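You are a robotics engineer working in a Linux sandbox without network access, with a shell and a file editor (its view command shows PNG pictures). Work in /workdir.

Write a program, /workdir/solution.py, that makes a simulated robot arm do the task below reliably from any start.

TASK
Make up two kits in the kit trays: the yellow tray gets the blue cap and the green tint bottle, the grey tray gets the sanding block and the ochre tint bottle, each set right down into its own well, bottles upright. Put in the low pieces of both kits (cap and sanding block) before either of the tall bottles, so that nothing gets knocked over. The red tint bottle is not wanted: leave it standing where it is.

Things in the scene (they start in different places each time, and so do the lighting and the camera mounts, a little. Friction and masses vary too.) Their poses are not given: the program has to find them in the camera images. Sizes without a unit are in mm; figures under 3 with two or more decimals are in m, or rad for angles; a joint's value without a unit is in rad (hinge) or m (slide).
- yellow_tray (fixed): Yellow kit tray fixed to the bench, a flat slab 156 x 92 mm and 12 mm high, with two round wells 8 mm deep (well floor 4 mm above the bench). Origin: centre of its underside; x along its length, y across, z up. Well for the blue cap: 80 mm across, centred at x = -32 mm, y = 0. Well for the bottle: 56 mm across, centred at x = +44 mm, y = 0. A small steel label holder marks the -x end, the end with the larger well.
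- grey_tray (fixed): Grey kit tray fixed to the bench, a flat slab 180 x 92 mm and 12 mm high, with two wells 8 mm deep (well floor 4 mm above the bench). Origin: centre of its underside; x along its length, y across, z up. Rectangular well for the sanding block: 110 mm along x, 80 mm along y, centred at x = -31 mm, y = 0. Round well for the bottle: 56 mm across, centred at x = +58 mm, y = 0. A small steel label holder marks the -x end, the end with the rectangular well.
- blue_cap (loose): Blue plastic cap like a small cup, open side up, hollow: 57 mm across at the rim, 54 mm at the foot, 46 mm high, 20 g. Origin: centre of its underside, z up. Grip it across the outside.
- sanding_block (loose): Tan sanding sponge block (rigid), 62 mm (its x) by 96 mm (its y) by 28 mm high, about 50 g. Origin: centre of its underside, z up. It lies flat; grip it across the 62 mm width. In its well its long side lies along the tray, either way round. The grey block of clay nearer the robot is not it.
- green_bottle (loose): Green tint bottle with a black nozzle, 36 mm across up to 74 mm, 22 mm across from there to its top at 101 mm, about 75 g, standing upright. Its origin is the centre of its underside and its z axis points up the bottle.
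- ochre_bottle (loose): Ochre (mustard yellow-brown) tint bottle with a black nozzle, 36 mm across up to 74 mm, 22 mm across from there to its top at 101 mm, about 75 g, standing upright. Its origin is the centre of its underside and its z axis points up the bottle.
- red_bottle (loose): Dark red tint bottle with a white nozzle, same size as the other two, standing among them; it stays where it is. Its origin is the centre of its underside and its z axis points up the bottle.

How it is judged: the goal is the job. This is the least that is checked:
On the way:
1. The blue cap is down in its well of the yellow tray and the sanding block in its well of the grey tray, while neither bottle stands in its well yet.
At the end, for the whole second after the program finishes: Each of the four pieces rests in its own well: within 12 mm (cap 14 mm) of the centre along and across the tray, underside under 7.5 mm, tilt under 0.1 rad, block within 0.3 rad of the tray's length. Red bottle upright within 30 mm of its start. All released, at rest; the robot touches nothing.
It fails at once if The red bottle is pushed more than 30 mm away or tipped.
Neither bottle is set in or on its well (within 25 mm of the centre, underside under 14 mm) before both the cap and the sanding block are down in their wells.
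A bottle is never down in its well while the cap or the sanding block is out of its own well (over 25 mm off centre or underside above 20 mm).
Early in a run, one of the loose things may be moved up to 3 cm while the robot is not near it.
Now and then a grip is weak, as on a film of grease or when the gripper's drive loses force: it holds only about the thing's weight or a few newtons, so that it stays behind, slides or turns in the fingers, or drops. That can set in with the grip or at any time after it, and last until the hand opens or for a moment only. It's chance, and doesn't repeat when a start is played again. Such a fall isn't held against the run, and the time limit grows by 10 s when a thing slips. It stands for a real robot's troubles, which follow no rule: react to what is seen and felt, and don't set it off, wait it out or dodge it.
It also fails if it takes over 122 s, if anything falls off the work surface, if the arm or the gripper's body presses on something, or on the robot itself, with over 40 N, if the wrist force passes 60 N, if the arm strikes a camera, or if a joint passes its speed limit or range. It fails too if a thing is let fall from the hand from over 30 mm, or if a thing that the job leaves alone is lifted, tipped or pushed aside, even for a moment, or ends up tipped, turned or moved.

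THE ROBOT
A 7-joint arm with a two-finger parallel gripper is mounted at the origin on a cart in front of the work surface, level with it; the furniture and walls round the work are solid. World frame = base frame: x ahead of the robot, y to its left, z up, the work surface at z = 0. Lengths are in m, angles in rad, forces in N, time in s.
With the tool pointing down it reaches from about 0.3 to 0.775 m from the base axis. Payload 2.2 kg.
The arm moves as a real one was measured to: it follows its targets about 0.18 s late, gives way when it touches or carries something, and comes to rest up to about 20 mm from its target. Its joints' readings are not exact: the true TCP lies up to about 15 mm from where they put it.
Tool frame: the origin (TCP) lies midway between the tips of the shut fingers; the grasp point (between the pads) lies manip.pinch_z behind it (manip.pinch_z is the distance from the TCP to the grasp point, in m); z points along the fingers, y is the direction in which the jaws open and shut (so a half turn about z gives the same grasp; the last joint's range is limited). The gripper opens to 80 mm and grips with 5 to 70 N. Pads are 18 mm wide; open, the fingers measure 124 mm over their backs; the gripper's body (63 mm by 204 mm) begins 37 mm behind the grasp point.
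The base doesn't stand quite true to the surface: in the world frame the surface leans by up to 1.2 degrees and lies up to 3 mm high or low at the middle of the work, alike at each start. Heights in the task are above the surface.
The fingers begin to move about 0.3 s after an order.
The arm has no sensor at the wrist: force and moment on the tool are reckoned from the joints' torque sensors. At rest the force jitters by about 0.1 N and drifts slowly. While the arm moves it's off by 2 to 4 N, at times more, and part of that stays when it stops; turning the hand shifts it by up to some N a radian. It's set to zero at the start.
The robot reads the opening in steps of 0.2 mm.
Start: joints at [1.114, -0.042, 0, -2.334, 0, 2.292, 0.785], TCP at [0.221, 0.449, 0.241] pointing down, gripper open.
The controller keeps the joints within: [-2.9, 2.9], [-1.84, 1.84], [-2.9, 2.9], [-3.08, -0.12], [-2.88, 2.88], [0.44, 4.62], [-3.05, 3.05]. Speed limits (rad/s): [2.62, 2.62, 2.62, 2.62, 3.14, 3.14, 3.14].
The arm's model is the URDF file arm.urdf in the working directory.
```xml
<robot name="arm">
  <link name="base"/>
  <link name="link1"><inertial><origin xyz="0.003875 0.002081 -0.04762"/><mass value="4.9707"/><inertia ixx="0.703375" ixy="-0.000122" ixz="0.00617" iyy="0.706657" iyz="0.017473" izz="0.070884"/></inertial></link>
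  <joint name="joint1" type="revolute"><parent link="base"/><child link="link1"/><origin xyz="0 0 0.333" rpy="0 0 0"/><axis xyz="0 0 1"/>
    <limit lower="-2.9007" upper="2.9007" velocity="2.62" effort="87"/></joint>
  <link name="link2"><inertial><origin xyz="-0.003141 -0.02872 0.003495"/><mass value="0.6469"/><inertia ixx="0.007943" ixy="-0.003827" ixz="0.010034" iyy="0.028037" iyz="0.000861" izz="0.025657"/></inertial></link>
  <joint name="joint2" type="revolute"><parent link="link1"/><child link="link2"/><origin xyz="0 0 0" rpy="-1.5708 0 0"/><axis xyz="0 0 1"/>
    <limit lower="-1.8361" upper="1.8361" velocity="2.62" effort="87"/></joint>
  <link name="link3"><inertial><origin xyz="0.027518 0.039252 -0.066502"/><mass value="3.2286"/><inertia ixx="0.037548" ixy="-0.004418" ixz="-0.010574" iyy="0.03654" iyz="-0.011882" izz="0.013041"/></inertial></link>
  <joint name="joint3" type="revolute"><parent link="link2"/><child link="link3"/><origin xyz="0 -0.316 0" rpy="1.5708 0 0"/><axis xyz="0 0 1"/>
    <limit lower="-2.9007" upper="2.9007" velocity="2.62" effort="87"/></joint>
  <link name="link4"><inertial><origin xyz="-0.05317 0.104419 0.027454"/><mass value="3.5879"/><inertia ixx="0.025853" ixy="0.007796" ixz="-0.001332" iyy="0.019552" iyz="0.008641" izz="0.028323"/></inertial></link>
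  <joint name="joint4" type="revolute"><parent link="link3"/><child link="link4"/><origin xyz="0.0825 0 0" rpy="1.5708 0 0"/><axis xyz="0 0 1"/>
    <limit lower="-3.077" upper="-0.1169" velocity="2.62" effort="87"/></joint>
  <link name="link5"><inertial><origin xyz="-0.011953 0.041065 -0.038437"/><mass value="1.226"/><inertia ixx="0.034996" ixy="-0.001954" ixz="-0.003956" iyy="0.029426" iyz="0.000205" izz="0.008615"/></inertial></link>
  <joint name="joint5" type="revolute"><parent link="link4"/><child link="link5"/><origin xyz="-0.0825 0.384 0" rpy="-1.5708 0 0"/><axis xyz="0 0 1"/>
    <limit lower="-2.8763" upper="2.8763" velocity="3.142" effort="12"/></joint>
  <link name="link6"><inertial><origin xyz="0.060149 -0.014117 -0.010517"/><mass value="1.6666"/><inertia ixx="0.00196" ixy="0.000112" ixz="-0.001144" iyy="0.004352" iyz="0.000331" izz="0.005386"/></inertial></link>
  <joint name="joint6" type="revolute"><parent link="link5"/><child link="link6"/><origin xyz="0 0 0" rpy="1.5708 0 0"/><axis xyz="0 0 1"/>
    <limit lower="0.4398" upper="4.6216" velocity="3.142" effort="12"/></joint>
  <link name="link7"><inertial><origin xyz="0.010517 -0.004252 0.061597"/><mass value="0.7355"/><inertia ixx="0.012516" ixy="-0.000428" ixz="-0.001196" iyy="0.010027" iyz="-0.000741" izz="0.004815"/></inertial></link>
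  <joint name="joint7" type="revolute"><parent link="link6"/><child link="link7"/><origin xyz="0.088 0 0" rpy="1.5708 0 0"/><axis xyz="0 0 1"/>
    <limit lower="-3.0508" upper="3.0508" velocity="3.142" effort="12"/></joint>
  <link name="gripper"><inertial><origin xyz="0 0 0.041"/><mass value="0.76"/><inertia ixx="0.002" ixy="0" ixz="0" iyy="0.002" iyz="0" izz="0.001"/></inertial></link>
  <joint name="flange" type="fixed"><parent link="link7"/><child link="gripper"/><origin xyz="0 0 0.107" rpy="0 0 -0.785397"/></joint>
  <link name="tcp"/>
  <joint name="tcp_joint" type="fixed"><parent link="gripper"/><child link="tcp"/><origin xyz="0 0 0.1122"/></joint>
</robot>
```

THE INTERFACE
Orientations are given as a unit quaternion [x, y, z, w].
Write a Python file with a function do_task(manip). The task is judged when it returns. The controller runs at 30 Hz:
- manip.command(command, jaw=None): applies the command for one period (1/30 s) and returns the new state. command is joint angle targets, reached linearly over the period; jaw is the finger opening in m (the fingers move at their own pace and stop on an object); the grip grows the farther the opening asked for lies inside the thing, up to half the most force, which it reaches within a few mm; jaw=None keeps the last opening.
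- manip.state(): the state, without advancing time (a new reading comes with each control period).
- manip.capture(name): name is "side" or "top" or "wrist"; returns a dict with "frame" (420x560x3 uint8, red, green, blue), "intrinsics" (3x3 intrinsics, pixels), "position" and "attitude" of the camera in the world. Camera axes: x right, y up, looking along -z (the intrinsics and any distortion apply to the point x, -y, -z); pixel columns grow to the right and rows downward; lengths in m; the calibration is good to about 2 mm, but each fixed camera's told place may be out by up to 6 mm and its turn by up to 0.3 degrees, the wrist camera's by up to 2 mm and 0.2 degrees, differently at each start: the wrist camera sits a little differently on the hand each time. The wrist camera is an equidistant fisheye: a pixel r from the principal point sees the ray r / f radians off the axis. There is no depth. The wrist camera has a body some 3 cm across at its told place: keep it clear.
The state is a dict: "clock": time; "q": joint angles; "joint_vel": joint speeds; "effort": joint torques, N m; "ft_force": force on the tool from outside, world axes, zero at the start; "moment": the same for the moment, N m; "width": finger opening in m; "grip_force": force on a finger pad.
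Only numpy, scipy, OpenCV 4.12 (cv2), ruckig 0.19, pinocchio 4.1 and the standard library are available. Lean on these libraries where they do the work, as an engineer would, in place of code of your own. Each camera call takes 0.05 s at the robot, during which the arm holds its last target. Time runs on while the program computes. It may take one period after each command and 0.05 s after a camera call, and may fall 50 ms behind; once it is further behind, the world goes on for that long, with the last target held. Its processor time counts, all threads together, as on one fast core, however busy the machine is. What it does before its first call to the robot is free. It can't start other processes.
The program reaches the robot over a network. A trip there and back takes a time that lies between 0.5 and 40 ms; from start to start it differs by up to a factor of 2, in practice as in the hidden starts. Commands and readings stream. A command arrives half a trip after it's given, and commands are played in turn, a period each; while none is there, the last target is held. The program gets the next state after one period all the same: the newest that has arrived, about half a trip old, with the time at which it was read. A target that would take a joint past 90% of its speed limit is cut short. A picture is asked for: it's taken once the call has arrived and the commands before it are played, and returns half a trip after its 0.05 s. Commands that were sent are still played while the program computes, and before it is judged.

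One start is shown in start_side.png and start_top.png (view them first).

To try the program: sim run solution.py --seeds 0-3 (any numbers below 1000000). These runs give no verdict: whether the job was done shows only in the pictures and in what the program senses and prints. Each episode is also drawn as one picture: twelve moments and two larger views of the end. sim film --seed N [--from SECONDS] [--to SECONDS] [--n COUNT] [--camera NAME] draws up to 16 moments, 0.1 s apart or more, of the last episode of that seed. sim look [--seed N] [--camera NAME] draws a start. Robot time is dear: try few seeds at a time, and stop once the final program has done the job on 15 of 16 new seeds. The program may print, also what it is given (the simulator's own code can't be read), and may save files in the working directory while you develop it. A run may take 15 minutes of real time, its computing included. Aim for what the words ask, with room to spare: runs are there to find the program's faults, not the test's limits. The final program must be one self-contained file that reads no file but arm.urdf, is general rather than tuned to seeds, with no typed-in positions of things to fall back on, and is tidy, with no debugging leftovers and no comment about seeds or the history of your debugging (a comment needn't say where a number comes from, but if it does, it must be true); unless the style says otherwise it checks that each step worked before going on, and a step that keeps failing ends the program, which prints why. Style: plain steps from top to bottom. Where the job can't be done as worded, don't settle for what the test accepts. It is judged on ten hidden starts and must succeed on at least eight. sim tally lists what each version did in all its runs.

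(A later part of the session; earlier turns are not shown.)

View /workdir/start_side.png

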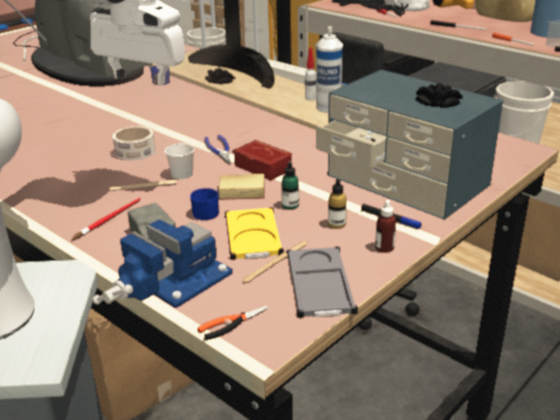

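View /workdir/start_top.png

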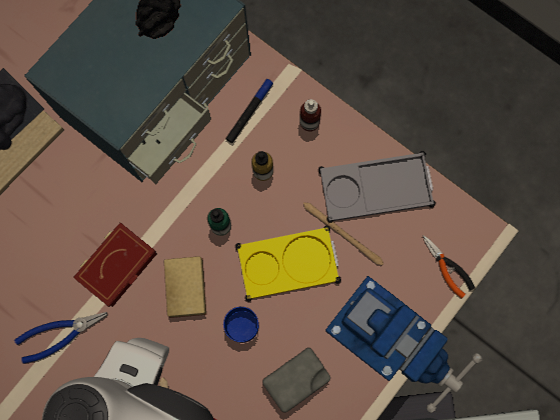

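```bash
cd /workdir; sed -i 's/\.005,\.005/.1,.1/g; s/r\[-1\].round(2))/r[-1].round(2),np.degrees(Q[:2,2]))/; s/for c in (0,1,2,3,4)/for c in (0,2,3)/; s/resid(V\[k\],t,Q).round(2),end/np.degrees(Q[:2,2]),end/' t7.py; cat >> t7.py <<'E'
for t,p,ks in ((slab('yellow',(.156,.092,.012),(-1.65,.4,.7,9)),make_pose((.444,.207,0),1.5),(2,4)),(slab('grey',(.18,.092,.012),(2.7,.35,.18,.5)),make_pose((.568,.054,0),1.475),(3,4)),(Thing('cap',[lathe((.027,0),(.0285,.046))],(.057,.057,.046),(2.0,.4,.45,9),.035,True),make_pose((.428,.394,0)),(0,))):
    for k in ks:
        Q,q=fit(V[k],t,p,(.05,.05,.05,.1,.1,.5));print(t.name,k,q.round(2),Q[:3,3]*1000,np.degrees(Q[:2,2]))
out=[]
for (k,b),P in zip(cases,P0):
    t=B[b][0];t.parts=parts(r.x);Q,q=fit(V[k],t,P,(.05,.05,.05,.1,.1,.5));px=outline(V[k],t,Q)[1];c=(px.mean(0)-60).astype(int).clip(0,[440,300])
    f=cv2.resize(o['caps'][k]['frame'][c[1]:c[1]+120,c[0]:c[0]+120,::-1],None,fx=5,fy=5,interpolation=cv2.INTER_CUBIC)
    for u in (px-c)*5+2.5: cv2.circle(f,(int(u[0]),int(u[1])),1,(0,255,0),-1)
    out.append(f)
cv2.imwrite('m.png',np.vstack([np.hstack(out[:3]),np.hstack(out[3:6])]))
E
python3 t7.py
```

View /workdir/m.png

```text
5 g 0.81 [698.9 144.5   3.4] 0.34 [-1.8  1. ]
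5 o 0.73 [617.1 232.8   0.7] 0.4 [-2.1  1. ]
6 g 0.91 [700.4 147.3   6.8] 0.48 [-1.6  0.2]
6 o 0.81 [619.4 236.7   3.8] 0.44 [-2.8  0.1]
6 r 0.78 [528.9 317.9  -1.8] 0.77 [-1.9 -0.7]
7 o 0.99 [619.  239.7   7.4] 0.39 [-2.6 -0.1]
7 r 0.9 [531.4 319.1   0.9] 0.55 [-2.1 -0.2]
0.4790431095241995
5 g 0.8 [699.4 145.    3.7] 0.26 [-2.6  0.4]
5 o 0.71 [617.1 234.1   0.7] 0.26 [-2.1 -0.3]
6 g 0.94 [701.7 147.1   6.7] 0.34 [-2.9  0.3]
6 o 0.77 [619.3 236.7   3.8] 0.24 [-2.8 -0.1]
6 r 0.75 [528.6 319.1  -2.5] 0.67 [-1.8 -1.4]
7 o 0.99 [620.6 239.4   6.5] 0.25 [-3.5  0. ]
7 r 0.9 [531.8 319.5   0.6] 0.49 [-2.6 -0.6]
[18.  55.8 16.4 63.1 12.5 68.1 10.6 85.6  5.8  3.7] 0.3604341084005441
0 0 0 1.0 [346.5 309.3  -7.9] [-2.3 -0.7] | 0 0 1 1.0 [346.4 314.4  -4.9] [-2.8 -2.4] | 0 0 7 0.98 [345.8 307.9  -9.7] [-2.4  0.9] | 
0 1 0 1.0 [349.9 311.7  -2.2] [-3.4 -0.1] | 0 1 1 0.99 [347.6 314.4   1.3] [-2.2 -2.1] | 0 1 7 0.98 [349.  306.7  -3.3] [-3.1  1.5] | 
2 0 0 1.0 [349.4 311.4  -2.2] [-2.6 -0.3] | 2 0 1 1.0 [346.3 314.3  -2.8] [-2.8 -2.2] | 2 0 7 1.0 [347.5 307.6  -5.9] [-1.9  0.1] | 
2 1 0 1.0 [352.8 313.8   3.3] [-3.6  0.1] | 2 1 1 1.0 [347.7 314.2   3.3] [-4.2 -1.8] | 2 1 7 1.0 [350.8 306.3   0.8] [-2.7  0.5] | 
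3 0 0 1.0 [350.8 312.4   0.5] [-2.7  0. ] | 3 0 1 1.0 [346.3 314.2  -1.7] [-2.8 -2.2] | 3 0 7 1.0 [348.3 307.4  -3.9] [-1.5 -0.2] | 
3 1 0 1.0 [354.3 314.9   6.2] [-3.8  0.4] | 3 1 1 1.0 [347.6 314.1   4.5] [-4.2 -1.6] | 3 1 7 1.0 [351.7 306.1   2.9] [-2.5  0.1] | 
yellow 2 0.99 [444.  206.9  -0.4] [-1.9 -0.1]
yellow 4 1.0 [442.3 203.1  -6. ] [-1.4  1.5]
grey 3 0.54 [567.8  53.7   3. ] [1.3 0.1]
grey 4 0.78 [568.2  52.4   3.9] [ 0.7 -0.5]
cap 0 1.0 [428.4 394.7   0.9] [-2.4 -0.6]
```

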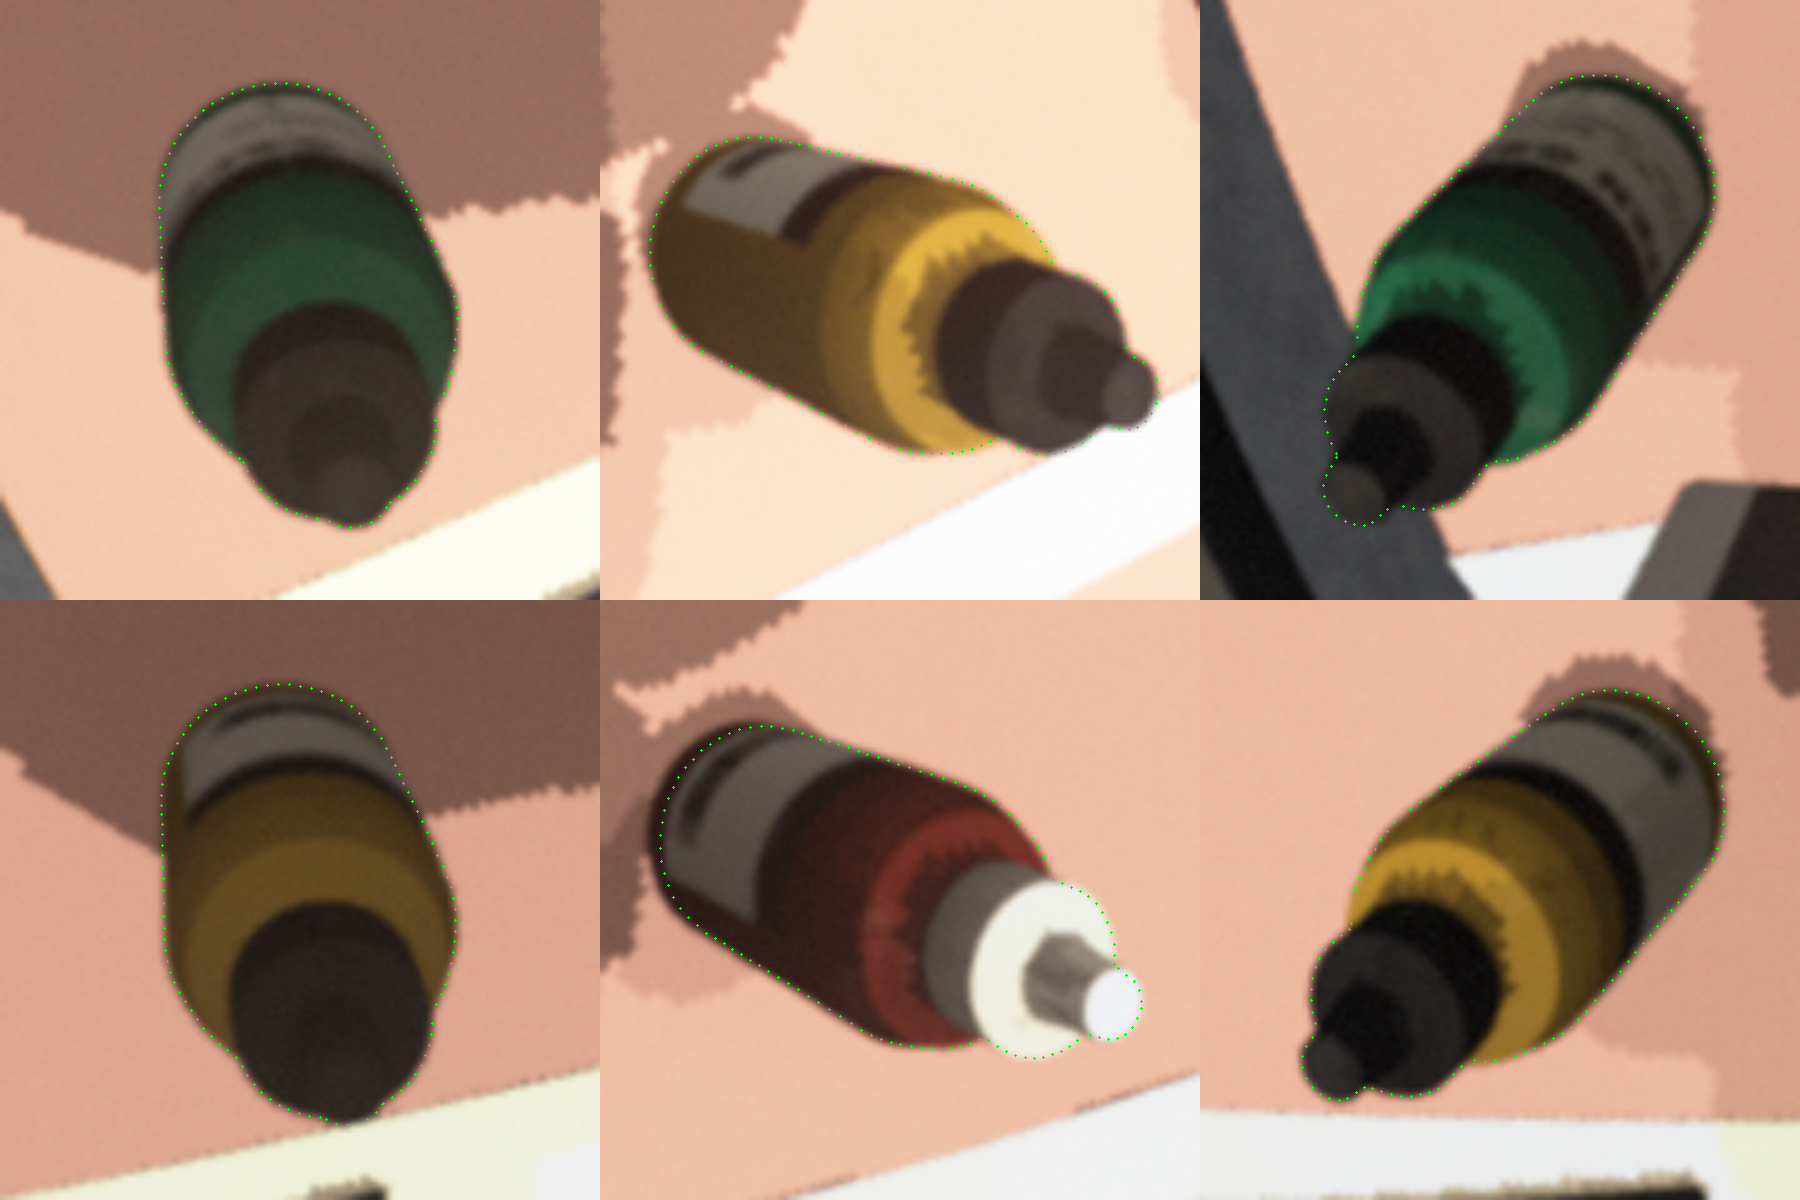

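```bash
cd /workdir; python3 - <<'E'
import pickle,numpy as np
o=pickle.load(open('d/s_2.pkl','rb'))
for k in (3,5):
  f=o['caps'][k]['frame'].reshape(-1,3).astype(float)
  m=(f[:,0]-f[:,2]>35)&(f[:,0]>f[:,1]+15)&(f[:,2]>.78*f[:,1])
  for g in range(80,245,15):
    s=m&(abs(f[:,1]-g)<3)
    if s.sum()>200: print(k,np.median(f[s],0),s.sum())
E
python3 - <<'E'
s=open('/workdir/part1.py').read()
s=s.replace("import pinocchio as pin\n","import pinocchio as pin\nimport ruckig\n")
s=s.replace("cv2.setNumThreads(1)\n",'''cv2.setNumThreads(1)

PERIOD = 1 / 30
ATTEMPTS = 5
TRAVEL_HEIGHT = 0.17        # fingertips above the bench when the hand travels empty
SURVEY_HEIGHT = 0.125       # ... and when it looks at a tray
CARRY_HEIGHT = 0.024        # underside of a carried piece above the bench
WELL_FLOOR = 0.004
TRAVEL_SPEED, CARRY_SPEED, APPROACH_SPEED, TOUCH_SPEED = 0.35, 0.12, 0.08, 0.025
TURN_SPEED = 1.8
CONTACT_FORCE, CRASH_FORCE = 4.0, 25.0

# How far a fit may move a thing from its expected pose: along and about its own x, y, z.
ON_BENCH = (0.05, 0.05, 0.001, 0.001, 0.001, 0.5)
STANDING = (0.05, 0.05, 0.02, 0.015, 0.015, 0.5)
UNSETTLED = (0.05, 0.05, 0.02, 0.2, 0.2, 0.5)
IN_FINGERS = (0.01, 0.003, 0.01, 0.02, 0.15, 0.03)
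GOOD_FIT = 0.5
''')
a=s.index("@dataclass(eq=False)");b=s.index("# ---------------------------------------------------------------- vision")
s=s[:a]+'''@dataclass(eq=False)
class Thing:
    name: str
    parts: list             # convex parts of the visible shape
    size: tuple             # length (x), width across the jaws (y), height
    colour: tuple           # hue, its tolerance, least and most saturation (see View)
    colour_height: float    # height at which the colour shows best from above
    round: bool = False
    grip_height: float = 0.0    # fingertips above the underside
    pose: np.ndarray = None

    @property
    def lying(self):
        return tilt(self.pose) > 1.0

    def solid(self, spacing):
        """Points on the faces of the thing's bounding box or cylinder."""
        length, width, height = self.size
        points = box((-length / 2, -width / 2, 0), (length / 2, width / 2, height), spacing)
        if self.round:
            points[:, :2] /= np.maximum(np.linalg.norm(points[:, :2], axis=1, keepdims=True) / (width / 2), 1)
        return points


@dataclass
class Well:
    tray: Thing
    x: float        # centre along the tray
    size: tuple     # along and across the tray
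    piece: Thing

    def floor(self, tray_pose=None):
        return (self.tray.pose if tray_pose is None else tray_pose) @ make_pose((self.x, 0, WELL_FLOOR))

    def rim(self):
        """Points on the rim, in the tray's frame."""
        circle = lathe((1, 0))[:, :2]
        if not self.piece.round:
            circle /= abs(circle).max(axis=1, keepdims=True)
        return np.c_[circle * self.size / 2 + (self.x, 0), np.full(len(circle), self.tray.size[2])]


def make_tray(name, length, colour):
    return Thing(name, [box((-length / 2, -0.046, 0), (length / 2, 0.046, 0.012))],
                 (length, 0.092, 0.012), colour, 0.012)


def make_bottle(name, colour):
    parts = [lathe((0.018, 0), (0.018, 0.056), (0.0164, 0.063), (0.0125, 0.068)),
             lathe((0.0106, 0.070), (0.0106, 0.0856)),
             lathe((0.0058, 0.0856), (0.0037, 0.101))]
    return Thing(name, parts, (0.036, 0.036, 0.101), colour, 0.060, True, 0.064)


def make_block():
    half, bevel = np.array([0.048, 0.031, 0.014]), 0.003
    faces = [box(-corner, corner) + (0, 0, half[2]) for corner in half - bevel * (1 - np.eye(3))]
    return Thing("sanding block", [np.vstack(faces)], tuple(2 * half), (-1.95, 0.35, 0.2, 0.6), 0.028, False, 0.014)


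class Scene:
    """What is on the bench. Poses are filled in as the things are found."""

    def __init__(self):
        yellow = make_tray("yellow tray", 0.156, (-1.65, 0.4, 0.7, 9))
        grey = make_tray("grey tray", 0.180, (2.65, 0.3, 0.18, 0.5))
        cap = Thing("blue cap", [lathe((0.027, 0), (0.0285, 0.046))], (0.057, 0.057, 0.046),
                    (2.0, 0.4, 0.45, 9), 0.035, True, 0.018)
        block = make_block()
        green = make_bottle("green bottle", (-3.0, 0.45, 0.3, 9))
        ochre = make_bottle("ochre bottle", (-1.65, 0.3, 0.22, 9))
        self.red = make_bottle("red bottle", (0.0, 0.5, 0.2, 9))
        self.trays = [yellow, grey]
        self.pieces = [cap, block, green, ochre, self.red]
        self.low_wells = [Well(yellow, -0.032, (0.080, 0.080), cap), Well(grey, -0.031, (0.110, 0.080), block)]
        self.bottle_wells = [Well(yellow, 0.044, (0.056, 0.056), green), Well(grey, 0.058, (0.056, 0.056), ochre)]
        self.bench_height = 0.0
        self.space = None


'''+s[b:]
s=s.replace("""        log = np.log(cv2.GaussianBlur(self.rgb, (0, 0), 0.6) + 6)
""","""        smooth = cv2.GaussianBlur(self.rgb, (0, 0), 0.6)
        log = np.log(smooth + 6 + 45 * ramp(smooth, 215, 255) ** 2)     # undo the squeeze of highlights
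""").replace("        sample, red = chroma[::4, ::4], self.rgb[::4, ::4, 0]\n        pinkish = ((abs(sample - (0.28, -0.15)) < (0.16, 0.17)).all(axis=-1) & (red > 50) & (red < 215))\n        chroma -= np.median(sample[pinkish], axis=0)",
"        some, red = chroma[::4, ::4], self.rgb[::4, ::4, 0]\n        pinkish = (abs(some - (0.28, -0.15)) < (0.16, 0.17)).all(axis=-1) & (red > 50) & (red < 235)\n        chroma -= np.median(some[pinkish], axis=0) if pinkish.any() else 0")
s=s.replace("""    on_edge = (score.max(axis=1) > 0.35) & (abs(offset) < (2.0 if view.fisheye else 1.2))
""","""    on_edge = ramp(score.max(axis=1), 0.1, 0.3) * ramp(abs(offset), 2.5, 0.7)
""")
s=s.replace("def colour_spots(view, thing, centre, radius, count):","def colour_spots(view, thing, centre, radius, count, height):").replace("""    as (score, pose), the best first.""","""    looking at `height` above it, as standing poses with the best first.""")
s=s.replace("    plane = np.dstack(np.meshgrid(ticks, ticks, indexing=\"ij\") + (np.full((len(ticks),) * 2, thing.colour_height),))\n","    plane = np.stack(np.meshgrid(ticks, ticks, height, indexing=\"ij\"), axis=-1)[:, :, 0]\n")
s=s.replace("        spots.append((best[i, j], make_pose(centre + (ticks[i + half], ticks[j + half], 0), yaws[best_yaw[i, j]])))\n","        if best[i, j] > 0.1:\n            spots.append(make_pose(centre + (ticks[i + half], ticks[j + half], 0), yaws[best_yaw[i, j]]))\n")
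s+='''

def colour_match(view, thing, pose):
    """1 if the thing's colour fills a fair part of its silhouette, 0 if it is missing."""
    pixels = outline(view, thing, pose)[1]
    middle = pixels.mean(axis=0)
    inner = middle + np.array([0.4, 0.6, 0.8])[:, None, None] * (pixels - middle)
    return ramp(has_colour(sample(view.features, inner), thing.colour).mean(), 0.03, 0.15)


def best_fit(views, thing, guesses, freedom):
    """The guess that fits the views best, refined in the clearest of them, and its quality."""
    best_pose, best_quality = None, 0.0
    for guess in guesses:
        fits = [fit(view, thing, guess, freedom) for view in views]
        quality = [q and q * colour_match(view, thing, pose) for view, (pose, q) in zip(views, fits)]
        if np.mean(quality) > best_quality:
            best_pose, best_quality = fits[np.argmax(quality)][0], np.mean(quality)
    return best_pose, best_quality


def find_standing(views, thing, centre, radius, freedom, count=2):
    guesses = [spot for view in views for spot in colour_spots(view, thing, centre, radius, count, thing.colour_height)]
    return best_fit(views, thing, guesses, freedom)


def find_fallen(view, thing, centre, radius):
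    """Look for a piece that may stand, lean on an edge or lie on its side."""
    found = [find_standing([view], thing, centre, radius, UNSETTLED)]
    if thing.round and found[0][1] < 0.85:
        axis_height, length = thing.size[1] / 2 + 0.003, thing.size[2]
        guesses = [make_pose(spot[:3, 3] + (0, 0, axis_height), yaw, -np.pi / 2) @ make_pose((0, 0, -share * length))
                   for spot in colour_spots(view, thing, centre, radius, 1, axis_height)
                   for yaw in np.arange(0, 2 * np.pi, np.pi / 8) for share in (0.3, 0.55)]
        found.append(best_fit([view], thing, guesses, (0.008, 0.05, 0.05, 0.5, 0.2, 0.01)))
    return max(found, key=lambda result: result[1])


def silhouette(view, points):
    mask = np.zeros(view.hidden.shape, np.uint8)
    return cv2.fillConvexPoly(mask, cv2.convexHull(view.project(points).astype(np.int32)), 1)


def disc(size):
    return cv2.getStructuringElement(cv2.MORPH_ELLIPSE, (size, size))


# ---------------------------------------------------------------- the arm
# A hand pose is (x, y, z, yaw, pitch) of the fingertips. The hand's frame has z from the
# tips back to the wrist, y along the jaws and x towards the camera.

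def hand_frame(hand):
    return make_pose(hand[:3], hand[3], hand[4])


def raised(hand, height):
    return hand + (0, 0, height, 0, 0)


def backed_off(hand, distance):
    return hand + np.r_[distance * hand_frame(hand)[:3, 2], 0, 0]


def reachable_yaw(position, yaw):
    """The same direction, counted so that the last joint need not pass its stop."""
    middle = np.arctan2(position[1], position[0]) + np.pi / 4
    return middle + (yaw - middle + np.pi) % (2 * np.pi) - np.pi


def finger_points(opening, spacing):
    finger = box((-0.010, 0, 0), (0.010, 1, 0.046), (spacing, 1, spacing))
    finger[:, 1] = opening / 2 + finger[:, 1] * (0.014 + 0.3 * finger[:, 2])
    return finger, finger * (1, -1, 1)


def hand_points(opening):
    body = box((-0.032, -0.102, 0.046), (0.032, 0.102, 0.11), (0.022, 0.021, 0.07))
    camera = box((0.05, -0.005, 0.072), (0.09, 0.04, 0.11), (0.02, 0.023, 0.07))
    return np.vstack([body, camera, *finger_points(opening, 0.025)])


class Robot:
    """Cartesian moves and pictures. Joint targets are corrected for lag and dry friction."""

    FRICTION = np.array([0.005, 0.013, 0.004, 0.018, 0.010, 0.017, 0.016])
    LEAD = np.array([0.0, 0.06, 0.0, 0.06, 0.0, 0.0, 0.02])
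    LAG_PERIODS = 5
    JOINT_LOW = np.array([-2.9, -1.84, -2.9, -3.08, -2.88, 0.44, -3.05]) + 0.06
    JOINT_HIGH = np.array([2.9, 1.84, 2.9, -0.12, 2.88, 4.62, 3.05]) - 0.06
    TOOL_FLIP = np.diag([1.0, -1.0, -1.0])

    def __init__(self, manip):
        self.manip = manip
        self.model = pin.buildModelFromUrdf("arm.urdf")
        self.data = self.model.createData()
        self.tcp = self.model.getFrameId("tcp")
        self.level = np.eye(3)      # turn that takes the hand as read to the hand as seen
        self.state = manip.state()
        self.joints = deque([self.state["q"].copy()] * (self.LAG_PERIODS + 1), self.LAG_PERIODS + 1)
        self.trim = np.zeros(7)
        self.jaw = 0.08
        self.held_width = None
        self.home = self.target = self.hand()

    def frame(self, q=None):
        pin.framesForwardKinematics(self.model, self.data, self.state["q"] if q is None else q)
        pose = self.data.oMf[self.tcp].homogeneous
        pose[:3, :3] = self.level @ pose[:3, :3] @ self.TOOL_FLIP
        return pose

    def hand(self):
        pose = self.frame()
        return np.r_[pose[:3, 3], reachable_yaw(pose[:3, 3], heading(pose)), np.arctan2(-pose[2, 0], pose[2, 2])]

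    def solve(self, hand, q, rounds=2):
        """Joint angles near q for a hand pose, and the error left before the last round."""
        goal = hand_frame(hand)
        for _ in range(rounds):
            now = self.frame(q)
            error = np.r_[goal[:3, 3] - now[:3, 3], pin.log3(goal[:3, :3] @ now[:3, :3].T)]
            jacobian = pin.computeFrameJacobian(self.model, self.data, q, self.tcp, pin.LOCAL_WORLD_ALIGNED)
            inverse = jacobian.T @ np.linalg.inv(jacobian @ jacobian.T + 1e-4 * np.eye(6))
            elbow_up = np.array([0, 0, -0.1 * q[2], 0, 0, 0, 0])
            q = q + inverse @ (error - jacobian @ elbow_up) + elbow_up
            q = np.clip(q, self.JOINT_LOW, self.JOINT_HIGH)
        return q, np.linalg.norm(error)

    def can_reach(self, hand):
        q = self.joints[-1]
        for between in np.linspace(self.target, hand, 20):
            q, _ = self.solve(between, q, 1)
        return self.solve(hand, q, 4)[1] < 0.001

    def step(self, hand):
        """One control period towards a hand pose."""
        self.target = hand
        last, measured = self.joints[-1], self.state["q"]
        q = last + np.clip(self.solve(hand, last)[0] - last, -2.1 * PERIOD, 2.1 * PERIOD)
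        self.joints.append(q)
        slow = 1 / (1 + ((q - self.joints[0]) / 0.02) ** 2)
        self.trim = np.clip(self.trim + 0.12 * slow * np.clip(self.joints[0] - measured, -0.01, 0.01), -0.03, 0.03)
        command = q + self.trim + self.FRICTION * np.tanh((q - measured) / 0.003) + self.LEAD * (q - last) / PERIOD
        self.state = self.manip.command(np.clip(command, self.JOINT_LOW - 0.04, self.JOINT_HIGH + 0.04), self.jaw)

    def halt(self):
        """Make the place where the hand is now the target."""
        self.joints.extend([self.state["q"].copy()] * len(self.joints))
        self.step(self.hand())

    def watch(self):
        if self.held_width is not None and self.state["width"] < self.held_width - 0.005:
            self.halt()
            raise Failed("it slipped in the fingers")
        if np.linalg.norm(self.state["ft_force"]) > CRASH_FORCE:
            self.halt()
            raise Failed("the hand ran into something")

    def follow(self, path, speed, tolerance=0.004, feel=False):
        """Run along a list of hand poses until within `tolerance` of the last.
        With `feel`, stop on meeting something from above, and return whether that happened."""
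        legs = np.diff(path, axis=0)
        seconds = np.linalg.norm(np.c_[legs[:, :3] / speed, legs[:, 3:] / TURN_SPEED], axis=1) + 1e-6
        marks = np.r_[0, np.cumsum(seconds)]
        request, timing = ruckig.InputParameter(1), ruckig.Trajectory(1)
        request.current_position, request.target_position = [0.0], [marks[-1]]
        request.max_velocity, request.max_acceleration, request.max_jerk = [1.0], [3.0], [20.0]
        ruckig.Ruckig(1).calculate(request, timing)

        free_force, pressed = self.state["ft_force"][2], 0
        for time in np.arange(PERIOD, timing.duration + 1.5, PERIOD):
            progress = timing.at_time(min(time, timing.duration))[0][0]
            self.step(np.array([np.interp(progress, marks, column) for column in np.transpose(path)]))
            self.watch()
            push = self.state["ft_force"][2] - free_force
            free_force += 0.05 * np.clip(push, -1, 1)
            pressed = pressed + 1 if push > CONTACT_FORCE else 0
            if feel and pressed >= 2:
                self.halt()
                return True
            error = np.linalg.norm((self.hand() - self.target) * (1, 1, 1, 0.08, 0.08))
            if time > timing.duration and error < tolerance and abs(self.state["joint_vel"]).max() < 0.06:
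                break
        if error > 0.015:
            self.halt()
            raise Failed("the hand did not get where it was sent")
        return False

    def move(self, hand, speed, tolerance=0.004, feel=False):
        return self.follow([self.target, hand], speed, tolerance, feel)

    def travel(self, hand, height):
        """Take the empty hand to a pose by way of the safe height."""
        if self.target[2] < height - 0.01:
            self.move(raised(self.target, height - self.target[2]), TRAVEL_SPEED, 0.02)
        self.move(raised(hand, max(height - hand[2], 0)), TRAVEL_SPEED)
        if hand[2] < height - 0.001:
            self.move(hand, TRAVEL_SPEED / 2, 0.002)

    def set_jaw(self, opening):
        """Open or shut the fingers and wait until they stand still."""
        self.jaw, self.held_width = opening, None
        widths = deque(maxlen=4)
        for count in range(75):
            self.step(self.target)
            widths.append(self.state["width"])
            if count > 14 and np.ptp(widths) < 0.0005:
                break
        return widths[-1]

    def wrist_view(self):
        view = View(self.manip.capture("wrist"), fisheye=True)
        self.state = self.manip.state()
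        frame = self.frame()
        view.turn(self.level, frame[:3, 3])
        for finger in finger_points(self.state["width"], 0.025):
            view.hidden[cv2.dilate(silhouette(view, transform(frame, finger)), disc(7)) > 0] = 1
        view.hidden[int(view.project(transform(frame, (0.023, 0, 0.046)))[1]):] = 1
        return view

    def fixed_views(self):
        return [View(self.manip.capture(name)) for name in ("top", "side")]


# ---------------------------------------------------------------- free space

class Space:
    """A grid over the bench that tells how close a hand pose comes to other things.
    A cell may hold clutter if neither fixed camera sees the bare bench through it."""

    CELL = np.array([0.006, 0.006, 0.004])

    def __init__(self, scene, top, side):
        things = scene.trays + scene.pieces
        places = np.array([thing.pose[:2, 3] for thing in things])
        self.low = np.r_[places.min(axis=0) - 0.16, scene.bench_height]
        high = np.r_[places.max(axis=0) + 0.16, scene.bench_height + 0.2]
        axes = [np.arange(*limits) for limits in zip(self.low, high, self.CELL)]
        cells = np.stack(np.meshgrid(*axes, indexing="ij"), axis=-1)
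        clutter = np.ones(cells.shape[:3], bool)
        for view, thinnest in ((top, 21), (side, 9)):
            bare = cv2.medianBlur((is_bench(view.features) > 0.8).astype(np.uint8), 5)
            covered = 1 - bare
            if view is top:
                bench = cv2.convexHull(cv2.findNonZero(cv2.erode(bare, disc(9))))
                covered &= cv2.fillConvexPoly(np.zeros_like(bare), bench, 1)
            for thing in things if view is top else scene.trays:
                covered &= 1 - cv2.dilate(silhouette(view, transform(thing.pose, np.vstack(thing.parts))), disc(7))
            covered = cv2.morphologyEx(covered, cv2.MORPH_OPEN, disc(thinnest))
            pixels = view.project(cells.reshape(len(cells), -1, 3))
            clutter &= sample(covered, pixels, outside=float(view is side)).reshape(clutter.shape) > 0
        self.clutter_cost = self.cost = self.nearness(clutter)

    def nearness(self, occupied):
        # Heights are known better than places, so they count double.
        distance = ndimage.distance_transform_edt(~occupied, sampling=self.CELL * (1, 1, 2))
        return ramp(distance, 0.035, 0).astype(np.float32) ** 3

    def index(self, points):
        cells = np.rint((points - self.low) / self.CELL).astype(int)
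        return tuple(np.moveaxis(np.clip(cells, 0, np.array(self.cost.shape) - 1), -1, 0))

    def avoid(self, pieces):
        occupied = np.zeros(self.cost.shape, bool)
        for piece in pieces:
            occupied[self.index(transform(piece.pose, piece.solid(0.004)))] = True
        self.cost = self.clutter_cost + 5 * self.nearness(occupied)

    def crowding(self, hands, shape):
        """For each hand pose, how badly the points of `shape` come near something."""
        hands = np.asarray(hands)
        flat = hands.reshape(-1, 5)
        points = shape @ Rotation.from_euler("ZY", flat[:, 3:]).inv().as_matrix() + flat[:, None, :3]
        return self.cost[self.index(points)].sum(axis=1).reshape(hands.shape[:-1])

    def route(self, start, end, shape):
        """A curve between two hand poses that keeps clear, and is low and short if it can be."""
        t = np.linspace(0, 1, 25)[:, None]
        across = np.array([start[1] - end[1], end[0] - start[0], 0, 0, 0])
        across /= np.linalg.norm(across) + 1e-9
        paths, penalties = [], []
        for aside, where, turn, up in product(np.linspace(-0.2, 0.2, 11), (0.2, 0.5, 0.8), (0, 0.5, 1), (0, 0.04, 0.11)):
            bend = start + (end - start) * (where, where, 0.5, turn, 0.5) + aside * across
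            paths.append(raised((1 - t) ** 2 * start + 2 * t * (1 - t) * bend + t ** 2 * end, up))
            penalties.append(2 * abs(aside) + 0.05 * abs(where - 0.5) + 0.05 * abs(turn - 0.5) + 25 * up)
        return paths[np.argmin(self.crowding(paths, shape).mean(axis=1) + penalties)]


# ---------------------------------------------------------------- steps

def find_everything(scene, views):
    """Rough poses of the trays and pieces, anywhere within reach."""
    within_reach = np.array([0.5, 0.15, 0.0])
    for thing in scene.trays + scene.pieces:
        used = views if thing.size[2] > 0.08 else views[:1]     # bottles are small and shiny from above
        thing.pose, quality = find_standing(used, thing, within_reach, 0.38, ON_BENCH, count=3)
        if quality < 0.3:
            raise Failed(f"the {thing.name} is not to be seen")


def survey_trays(robot, scene):
    """Measure both trays with the wrist camera, and level the hand to the bench."""
    seen, normals = [], []
    for tray in sorted(scene.trays, key=lambda tray: np.linalg.norm(tray.pose[:3, 3] - robot.home[:3])):
        place = tray.pose[:3, 3]
        yaw = heading(tray.pose) % np.pi - np.pi / 2
        for lift in (0, 0.04):
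            robot.move(np.r_[place[:2], SURVEY_HEIGHT + lift, yaw, 0], TRAVEL_SPEED, 0.01)
            view = robot.wrist_view()
            pose, quality = find_standing([view], tray, place, 0.045, UNSETTLED)
            if quality > GOOD_FIT:
                break
        else:
            raise Failed(f"the {tray.name} could not be measured")
        seen.append((tray, view, pose, robot.hand()[:3]))
        normals.append(pose[:3, 2])

    robot.level = Rotation.align_vectors([(0, 0, 1)], [np.mean(normals, axis=0)])[0].as_matrix()
    robot.halt()
    for tray, view, pose, pivot in seen:
        view.turn(robot.level, pivot)
        place = pivot + robot.level @ (pose[:3, 3] - pivot)
        pose, _ = fit(view, tray, make_pose(place, heading(pose)), STANDING)
        rims = np.vstack([well.rim() for well in scene.low_wells + scene.bottle_wells if well.tray is tray])
        lines = cv2.dilate(cv2.morphologyEx(view.features[..., 2], cv2.MORPH_BLACKHAT, disc(9)), disc(5))
        either_way = [make_pose(pose[:3, 3], heading(pose) + turn) for turn in (0, np.pi)]
        tray.pose = max(either_way, key=lambda way: np.sqrt(sample(lines, view.project(transform(way, rims))[None])).sum())
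    scene.bench_height = np.mean([tray.pose[2, 3] for tray in scene.trays])


def align(view, scene):
    """Shift a fixed camera so that it sees the trays where the wrist camera did."""
    shifts = []
    for tray in scene.trays:
        level_place = np.r_[tray.pose[:2, 3], 0]
        pose, quality = find_standing([view], tray, level_place, 0.04, ON_BENCH)
        if quality > 0.3:
            shifts.append(tray.pose[:3, 3] - pose[:3, 3])
    if not shifts:
        raise Failed("a fixed camera does not see the trays")
    shift = np.mean(shifts, axis=0)
    view.position += shift
    return shift


def update_pieces(scene, view, pieces):
    """Follow any piece that has moved and is in plain sight."""
    for piece in pieces:
        if not piece.lying:
            pose, quality = find_standing([view], piece, piece.pose[:3, 3], 0.04, ON_BENCH, count=1)
            if quality > 0.7 and (sample(view.hidden, outline(view, piece, pose)[1][None], 1.0) < 0.5).mean() > 0.8:
                piece.pose = pose


def opening_for(piece):
    return min(piece.size[1] + 0.026, 0.08)


def choose_hand(robot, scene, hands, shape, effort):
    """The reachable hand pose with the most room round it and the least turning."""
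    for hand in hands:
        hand[3] = reachable_yaw(hand, hand[3])
    costs = scene.space.crowding(hands, shape) + [effort * abs(hand[3] - robot.target[3]) for hand in hands]
    for best in np.argsort(costs):
        if robot.can_reach(hands[best]) and robot.can_reach(raised(hands[best], 0.09)):
            return hands[best]
    raise Failed("it is out of reach")


def grip_at(robot, piece, yaw, pitch):
    """The hand pose that grips the piece from the given direction."""
    hand = np.r_[transform(piece.pose, (0, 0, piece.grip_height)), yaw, pitch]
    if piece.lying:
        hand[:3] = transform(piece.pose, (0, 0, 0.65 * piece.size[2]))
        hand = backed_off(hand, 0.004 - robot.manip.pinch_z)
    if piece.lying or not piece.round:
        along = -piece.pose[:2, 2] if piece.lying else piece.pose[:2, 0]
        hand[3] += (np.arctan2(along[1], along[0]) - yaw + np.pi / 2) % np.pi - np.pi / 2
    return hand


def choose_grip(robot, scene, piece):
    """Standing pieces are gripped from above. One on its side is gripped with the hand
    leaning towards its top, so that the hand can then swing it upright."""
    if piece.lying:
        ways = [(np.arctan2(-piece.pose[1, 2], -piece.pose[0, 2]), -lean) for lean in (0.75, 0.55)]
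    elif piece.round:
        ways = [(yaw, 0) for yaw in np.arange(0, 2 * np.pi, np.pi / 18)]
    else:
        ways = [(heading(piece.pose) + turn, 0) for turn in (0, np.pi)]
    hands = [grip_at(robot, piece, *way) for way in ways]
    return choose_hand(robot, scene, hands, hand_points(opening_for(piece)), 0.1)


def measure(view, scene, piece, disturbed):
    """Update the piece's pose from a wrist picture."""
    if disturbed:
        centre = np.r_[transform(piece.pose, (0, 0, piece.size[2] / 2))[:2], scene.bench_height + WELL_FLOOR]
        pose, quality = find_fallen(view, piece, centre, 0.1)
    else:
        pose, quality = find_standing([view], piece, piece.pose[:3, 3], 0.045, STANDING)
    if quality < GOOD_FIT:
        raise Failed("it is not where it was expected")
    piece.pose = pose


def find_again(robot, scene, piece):
    """After a mishap: look below the hand, or else stand back and use the top camera."""
    try:
        measure(robot.wrist_view(), scene, piece, disturbed=True)
    except Failed:
        robot.travel(robot.home, scene.bench_height + TRAVEL_HEIGHT)
        pose, quality = find_fallen(robot.top_view(), piece, np.r_[piece.pose[:2, 3], scene.bench_height], 0.25)
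        if quality < 0.3:
            raise Failed("it is not to be seen") from None
        piece.pose = pose


def pick_up(robot, scene, piece, disturbed):
    """Grip the piece. Returns its pose in the hand's frame."""
    others = [other for other in scene.pieces if other is not piece]
    safe_height = scene.bench_height + TRAVEL_HEIGHT
    robot.jaw = opening_for(piece)
    update_pieces(scene, robot.top_view(), scene.pieces)
    scene.space.avoid(others)
    grip = choose_grip(robot, scene, piece)
    robot.travel(np.r_[grip[:2], safe_height, grip[3], 0], safe_height)

    view = robot.wrist_view()
    measure(view, scene, piece, disturbed)
    update_pieces(scene, view, others)
    scene.space.avoid(others)
    grip = choose_grip(robot, scene, piece)
    stand_off = 0.06 if piece.lying else piece.size[2] - piece.grip_height + 0.02
    robot.travel(backed_off(grip, stand_off), safe_height)

    pose, quality = fit(robot.wrist_view(), piece, piece.pose, UNSETTLED if disturbed else STANDING)
    if quality < GOOD_FIT:
        raise Failed("it is no longer below the hand")
    piece.pose = pose
    grip = grip_at(robot, piece, *grip[3:])
    robot.move(backed_off(grip, stand_off - 0.01), APPROACH_SPEED, 0.002)
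    if robot.move(grip, APPROACH_SPEED, 0.0012, feel=True):
        raise Failed("the hand met something on the way down")

    width = robot.set_jaw(0.0)
    if abs(width - piece.size[1]) > 0.005:
        raise Failed(f"the fingers closed to {width * 1000:.0f} mm")
    robot.held_width = width
    return squared_up(np.linalg.inv(robot.frame()) @ piece.pose, piece)


def squared_up(held, piece):
    """A held piece lies midway between the pads and can only slide or swing between them."""
    pitch = np.arctan2(held[0, 2], held[2, 2])
    at_pads = held[:3, 3] + piece.grip_height * held[:3, 2]
    return make_pose(at_pads * (1, 0, 1), 0, pitch) @ make_pose((0, 0, -piece.grip_height))


def check_grip(robot, piece, held):
    """See how the piece sits in the fingers now."""
    view = robot.wrist_view()
    frame = robot.frame()
    pose, quality = fit(view, piece, frame @ held, IN_FINGERS)
    if quality < 0.75:
        swings = [frame @ make_pose((0, 0, -slide), 0, swing) @ held
                  for slide in (0, 0.01) for swing in (-0.4, -0.2, 0, 0.2, 0.4)]
        pose, quality = max((fit(view, piece, guess, IN_FINGERS) for guess in swings), key=lambda result: result[1])
    if quality < GOOD_FIT:
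        raise Failed("it does not sit in the fingers as it should")
    piece.pose = pose
    return np.linalg.inv(frame) @ pose


def hand_for(well, held, yaw):
    """The hand pose with the given yaw that stands the held piece on the floor of its well."""
    pitch = -np.arctan2(held[0, 2], held[2, 2])
    return np.r_[well.floor()[:3, 3] - transform(make_pose(yaw=yaw, pitch=pitch), held[:3, 3]), yaw, pitch]


def carry(robot, scene, well, held):
    """Lift the piece a little and bring it over its well. Returns its pose in the hand."""
    piece = well.piece
    lift = CARRY_HEIGHT - WELL_FLOOR
    yaws = np.arange(0, 2 * np.pi, np.pi / 18) if piece.round else heading(well.tray.pose) + np.array([0, np.pi])
    shape = np.vstack([hand_points(opening_for(piece)), transform(held, piece.solid(0.025))])
    place = choose_hand(robot, scene, [hand_for(well, held, yaw) for yaw in yaws], shape, 0.2)
    start = raised(robot.target, max(place[2] + lift - robot.target[2], lift))
    path = scene.space.route(start, raised(place, lift), shape)

    robot.move(path[0], APPROACH_SPEED)
    check_grip(robot, piece, held)
    robot.follow(path, CARRY_SPEED)
    robot.move(raised(place, lift), APPROACH_SPEED)
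    return check_grip(robot, piece, held)


def set_down(robot, well, held):
    """Lower the piece until it touches, and let go if that is on the floor of the well."""
    yaw = robot.target[3]
    if not well.piece.round:
        yaw += (heading(well.tray.pose) - heading(robot.frame() @ held) + np.pi / 2) % np.pi - np.pi / 2
    place = hand_for(well, held, yaw)
    robot.move(raised(place, 0.016), APPROACH_SPEED, 0.0012, feel=True)
    robot.move(raised(place, -0.008), TOUCH_SPEED, 0.002, feel=True)
    if robot.hand()[2] > place[2] + 0.0055:
        raise Failed("it came down on the rim of the well")
    robot.set_jaw(opening_for(well.piece))


def withdraw(robot, scene, piece):
    """Back the open hand off the piece and rise to the safe height."""
    robot.held_width = None
    if abs(robot.target[4]) > 0.2:
        robot.move(backed_off(robot.target, 0.05), APPROACH_SPEED)
    height = scene.bench_height + TRAVEL_HEIGHT
    robot.travel(np.r_[robot.target[:2], height, robot.target[3], 0], height)


def let_go(robot, scene, piece):
    """After a mishap: lower whatever is still in the fingers before opening them."""
    robot.held_width = None
    if robot.jaw == 0:
        if robot.set_jaw(0.0) > 0.01:
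            robot.move(raised(robot.target, scene.bench_height + 0.008 - robot.target[2]), 2 * TOUCH_SPEED, feel=True)
        piece.pose = make_pose(np.r_[robot.target[:2], scene.bench_height])
        robot.set_jaw(opening_for(piece))
    withdraw(robot, scene, piece)


def check_seated(view, well, freedom):
    """Fail unless the picture shows the piece upright and clear of the walls of its well."""
    piece = well.piece
    tray_pose, quality = fit(view, well.tray, well.tray.pose, (0.004, 0.004, 0.003, 0.005, 0.005, 0.01))
    floor = well.floor(tray_pose if quality > GOOD_FIT else None)
    pose, quality = best_fit([view], piece, [floor], freedom)
    if quality < GOOD_FIT:
        raise Failed("it is not seen in its well")
    piece.pose = pose
    offset = (np.linalg.inv(floor) @ pose)[:2, 3]
    play = (np.array(well.size) - piece.size[:2]) / 2
    if np.linalg.norm(offset / play) > 0.9 or tilt(pose) > 0.1:
        raise Failed("it does not sit squarely in its well")
    return offset


def put_in_well(robot, scene, well):
    piece = well.piece
    for attempt in range(ATTEMPTS):
        try:
            if attempt:
                find_again(robot, scene, piece)
            held = pick_up(robot, scene, piece, disturbed=attempt > 0)
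            held = carry(robot, scene, well, held)
            set_down(robot, well, held)
            withdraw(robot, scene, piece)
            offset = check_seated(robot.wrist_view(), well, UNSETTLED)
            print(f"{piece.name}: in its well, {np.linalg.norm(offset) * 1000:.1f} mm off centre")
            return
        except Failed as reason:
            print(f"{piece.name}, attempt {attempt + 1}: {reason}")
            let_go(robot, scene, piece)
    raise Failed(f"the {piece.name} is not in its well after {ATTEMPTS} attempts")


def do_task(manip):
    scene = Scene()
    robot = Robot(manip)
    try:
        top, side = robot.fixed_views()
        find_everything(scene, [top, side])
        survey_trays(robot, scene)
        robot.top_shift = align(top, scene)
        align(side, scene)
        for piece in scene.pieces:
            piece.pose[:3, 3] += robot.top_shift
        scene.space = Space(scene, top, side)

        # The farther tray goes first, so that no piece has to be carried over another.
        for wells in (scene.low_wells, scene.bottle_wells):
            for well in sorted(wells, key=lambda well: -np.linalg.norm(well.floor()[:2, 3])):
                put_in_well(robot, scene, well)
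        print("Both kits are made up.")
    except Failed as reason:
        print(f"Stopped: {reason}.")
'''
s=s.replace('''    def in_camera(self''','''    def turn(self, rotation, pivot):
        self.position = pivot + rotation @ (self.position - pivot)
        self.axes = rotation @ self.axes

    def in_camera(self''')
s=s.replace('''("top", "side")]
''','''("top", "side")]

    def top_view(self):
        view = View(self.manip.capture("top"))
        view.position += self.top_shift
        return view
''').replace("        self.state = manip.state()\n        self.joints","        self.top_shift = np.zeros(3)    # takes the top camera into the arm's coordinates\n        self.state = manip.state()\n        self.joints")
s=s.replace("    axes = [np.linspace(a, b, int(np.ceil((b - a) / spacing)) + 1) for a, b in zip(low, high)]","    counts = np.ceil(np.subtract(high, low) / spacing).astype(int) + 1\n    axes = [np.linspace(*limits) for limits in zip(low, high, counts)]")
s=s.replace("too_wide = cv2.getStructuringElement(cv2.MORPH_ELLIPSE, (int(1.5 * width / cell) | 1,) * 2)","too_wide = disc(int(1.5 * width / cell) | 1)")
open('/workdir/solution.py','w').write(s)
E
cat > t8.py <<'E'
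from solution import *
import pickle,time,glob
np.set_printoptions(precision=1,suppress=True)
out=[]
for fn in sorted(glob.glob('d/[ps]_*.pkl')):
    o=pickle.load(open(fn,'rb'));sc=Scene();t0=time.time();V=[View(o['top']),View(o['side'])];line=''
    for t in sc.trays+sc.pieces:
        t.pose,q=find_standing(V if t.size[2]>.08 else V[:1],t,np.array([.5,.15,0]),.38,ON_BENCH,3);line+=' %s %.2f %s'%(t.name[:5],q,(t.pose[:2,3]*1000).astype(int))
    t1=time.time();sh=align(V[1],sc);t2=time.time();S=Space(sc,*V);t3=time.time();S.avoid(sc.pieces);t4=time.time()
    S.route(np.array([.4,.4,.03,0,0]),np.array([.55,0,.03,1.5,0]),hand_points(.08))
    print(line,sh*1000,np.diff([t0,t1,t2,t3,t4,time.time()])*1000)
    h=((S.cost>=1)*np.arange(S.cost.shape[2])).max(2)*5
    out.append(cv2.resize(cv2.applyColorMap(h[::-1,::-1].astype(np.uint8),cv2.COLORMAP_JET),(480,480),interpolation=0))
out.append(out[0]*0)
cv2.imwrite('m.png',np.vstack([np.hstack(out[:4]),np.hstack(out[4:8])]))
E
OMP_NUM_THREADS=1 python3 t8.py
```

View /workdir/m.png

```text
3 [149. 109.  94.] 578
3 [170. 125. 108.] 304
3 [187. 138. 119.] 598
3 [206. 155. 133.] 267
3 [187. 169. 141.] 464
3 [234. 185. 160.] 375
3 [242. 198. 172.] 2391
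3 [249. 215. 189.] 703
5 [149. 109.  93.] 16116
5 [169. 125. 107.] 364
5 [189. 140. 120.] 9562
5 [206. 155. 132.] 214
5 [222. 170. 145.] 215
5 [234. 185. 159.] 308
5 [243. 201. 174.] 6032
5 [249. 215. 188.] 513
5 [252. 228. 203.] 11211
 yello 0.99 [439 218] grey  0.90 [553  55] blue  0.99 [322 304] sandi 0.99 [425 392] green 0.94 [596 240] ochre 0.93 [519 327] red b 0.84 [684 152] [ 5.5  5.7 -0. ] [658.6  47.1 161.7  43.6  71.6]
 yello 0.97 [545  76] grey  0.92 [423 209] blue  1.00 [328 300] sandi 0.90 [404 399] green 0.90 [587 250] ochre 0.91 [679 159] red b 0.76 [512 322] [-7.9 18.7  0. ] [637.4  49.4 125.1  44.9  67.4]
 yello 0.97 [418 210] grey  0.87 [544  57] blue  1.00 [332 301] sandi 0.97 [404 391] green 0.71 [519 321] ochre 0.71 [684 156] red b 0.65 [595 241] [0.3 9.7 0. ] [681.4  49.4 123.8  51.5  60.8]
 yello 0.99 [436 225] grey  0.89 [558  68] blue  0.99 [326 313] sandi 0.98 [422 385] green 0.76 [668 157] ochre 0.69 [594 228] red b 0.45 [510 314] [10.8 17.7  0.1] [627.1  53.8 173.1  50.9  88.2]
 yello 1.00 [414 202] grey  0.87 [536  48] blue  0.99 [328 291] sandi 0.79 [402 389] green 0.74 [586 240] ochre 0.69 [678 153] red b 0.57 [520 327] [-6.  -5.6 -0.1] [693.   53.8 157.5  56.9  72.4]
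 yello 0.99 [543  53] grey  0.88 [425 195] blue  1.00 [317 285] sandi 0.97 [410 382] green 0.93 [599 233] ochre 0.90 [517 313] red b 0.84 [672 148] [-2.6  8.2  0.1] [642.3  51.7 114.9  47.2  58.1]
 yello 0.97 [424 208] grey  0.88 [548  62] blue  1.00 [408 393] sandi 0.97 [329 311] green 0.79 [678 152] ochre 0.82 [598 241] red b 0.74 [510 319] [-4.2  9.2 -0. ] [624.6  50.1 157.2  46.5  66.6]
```

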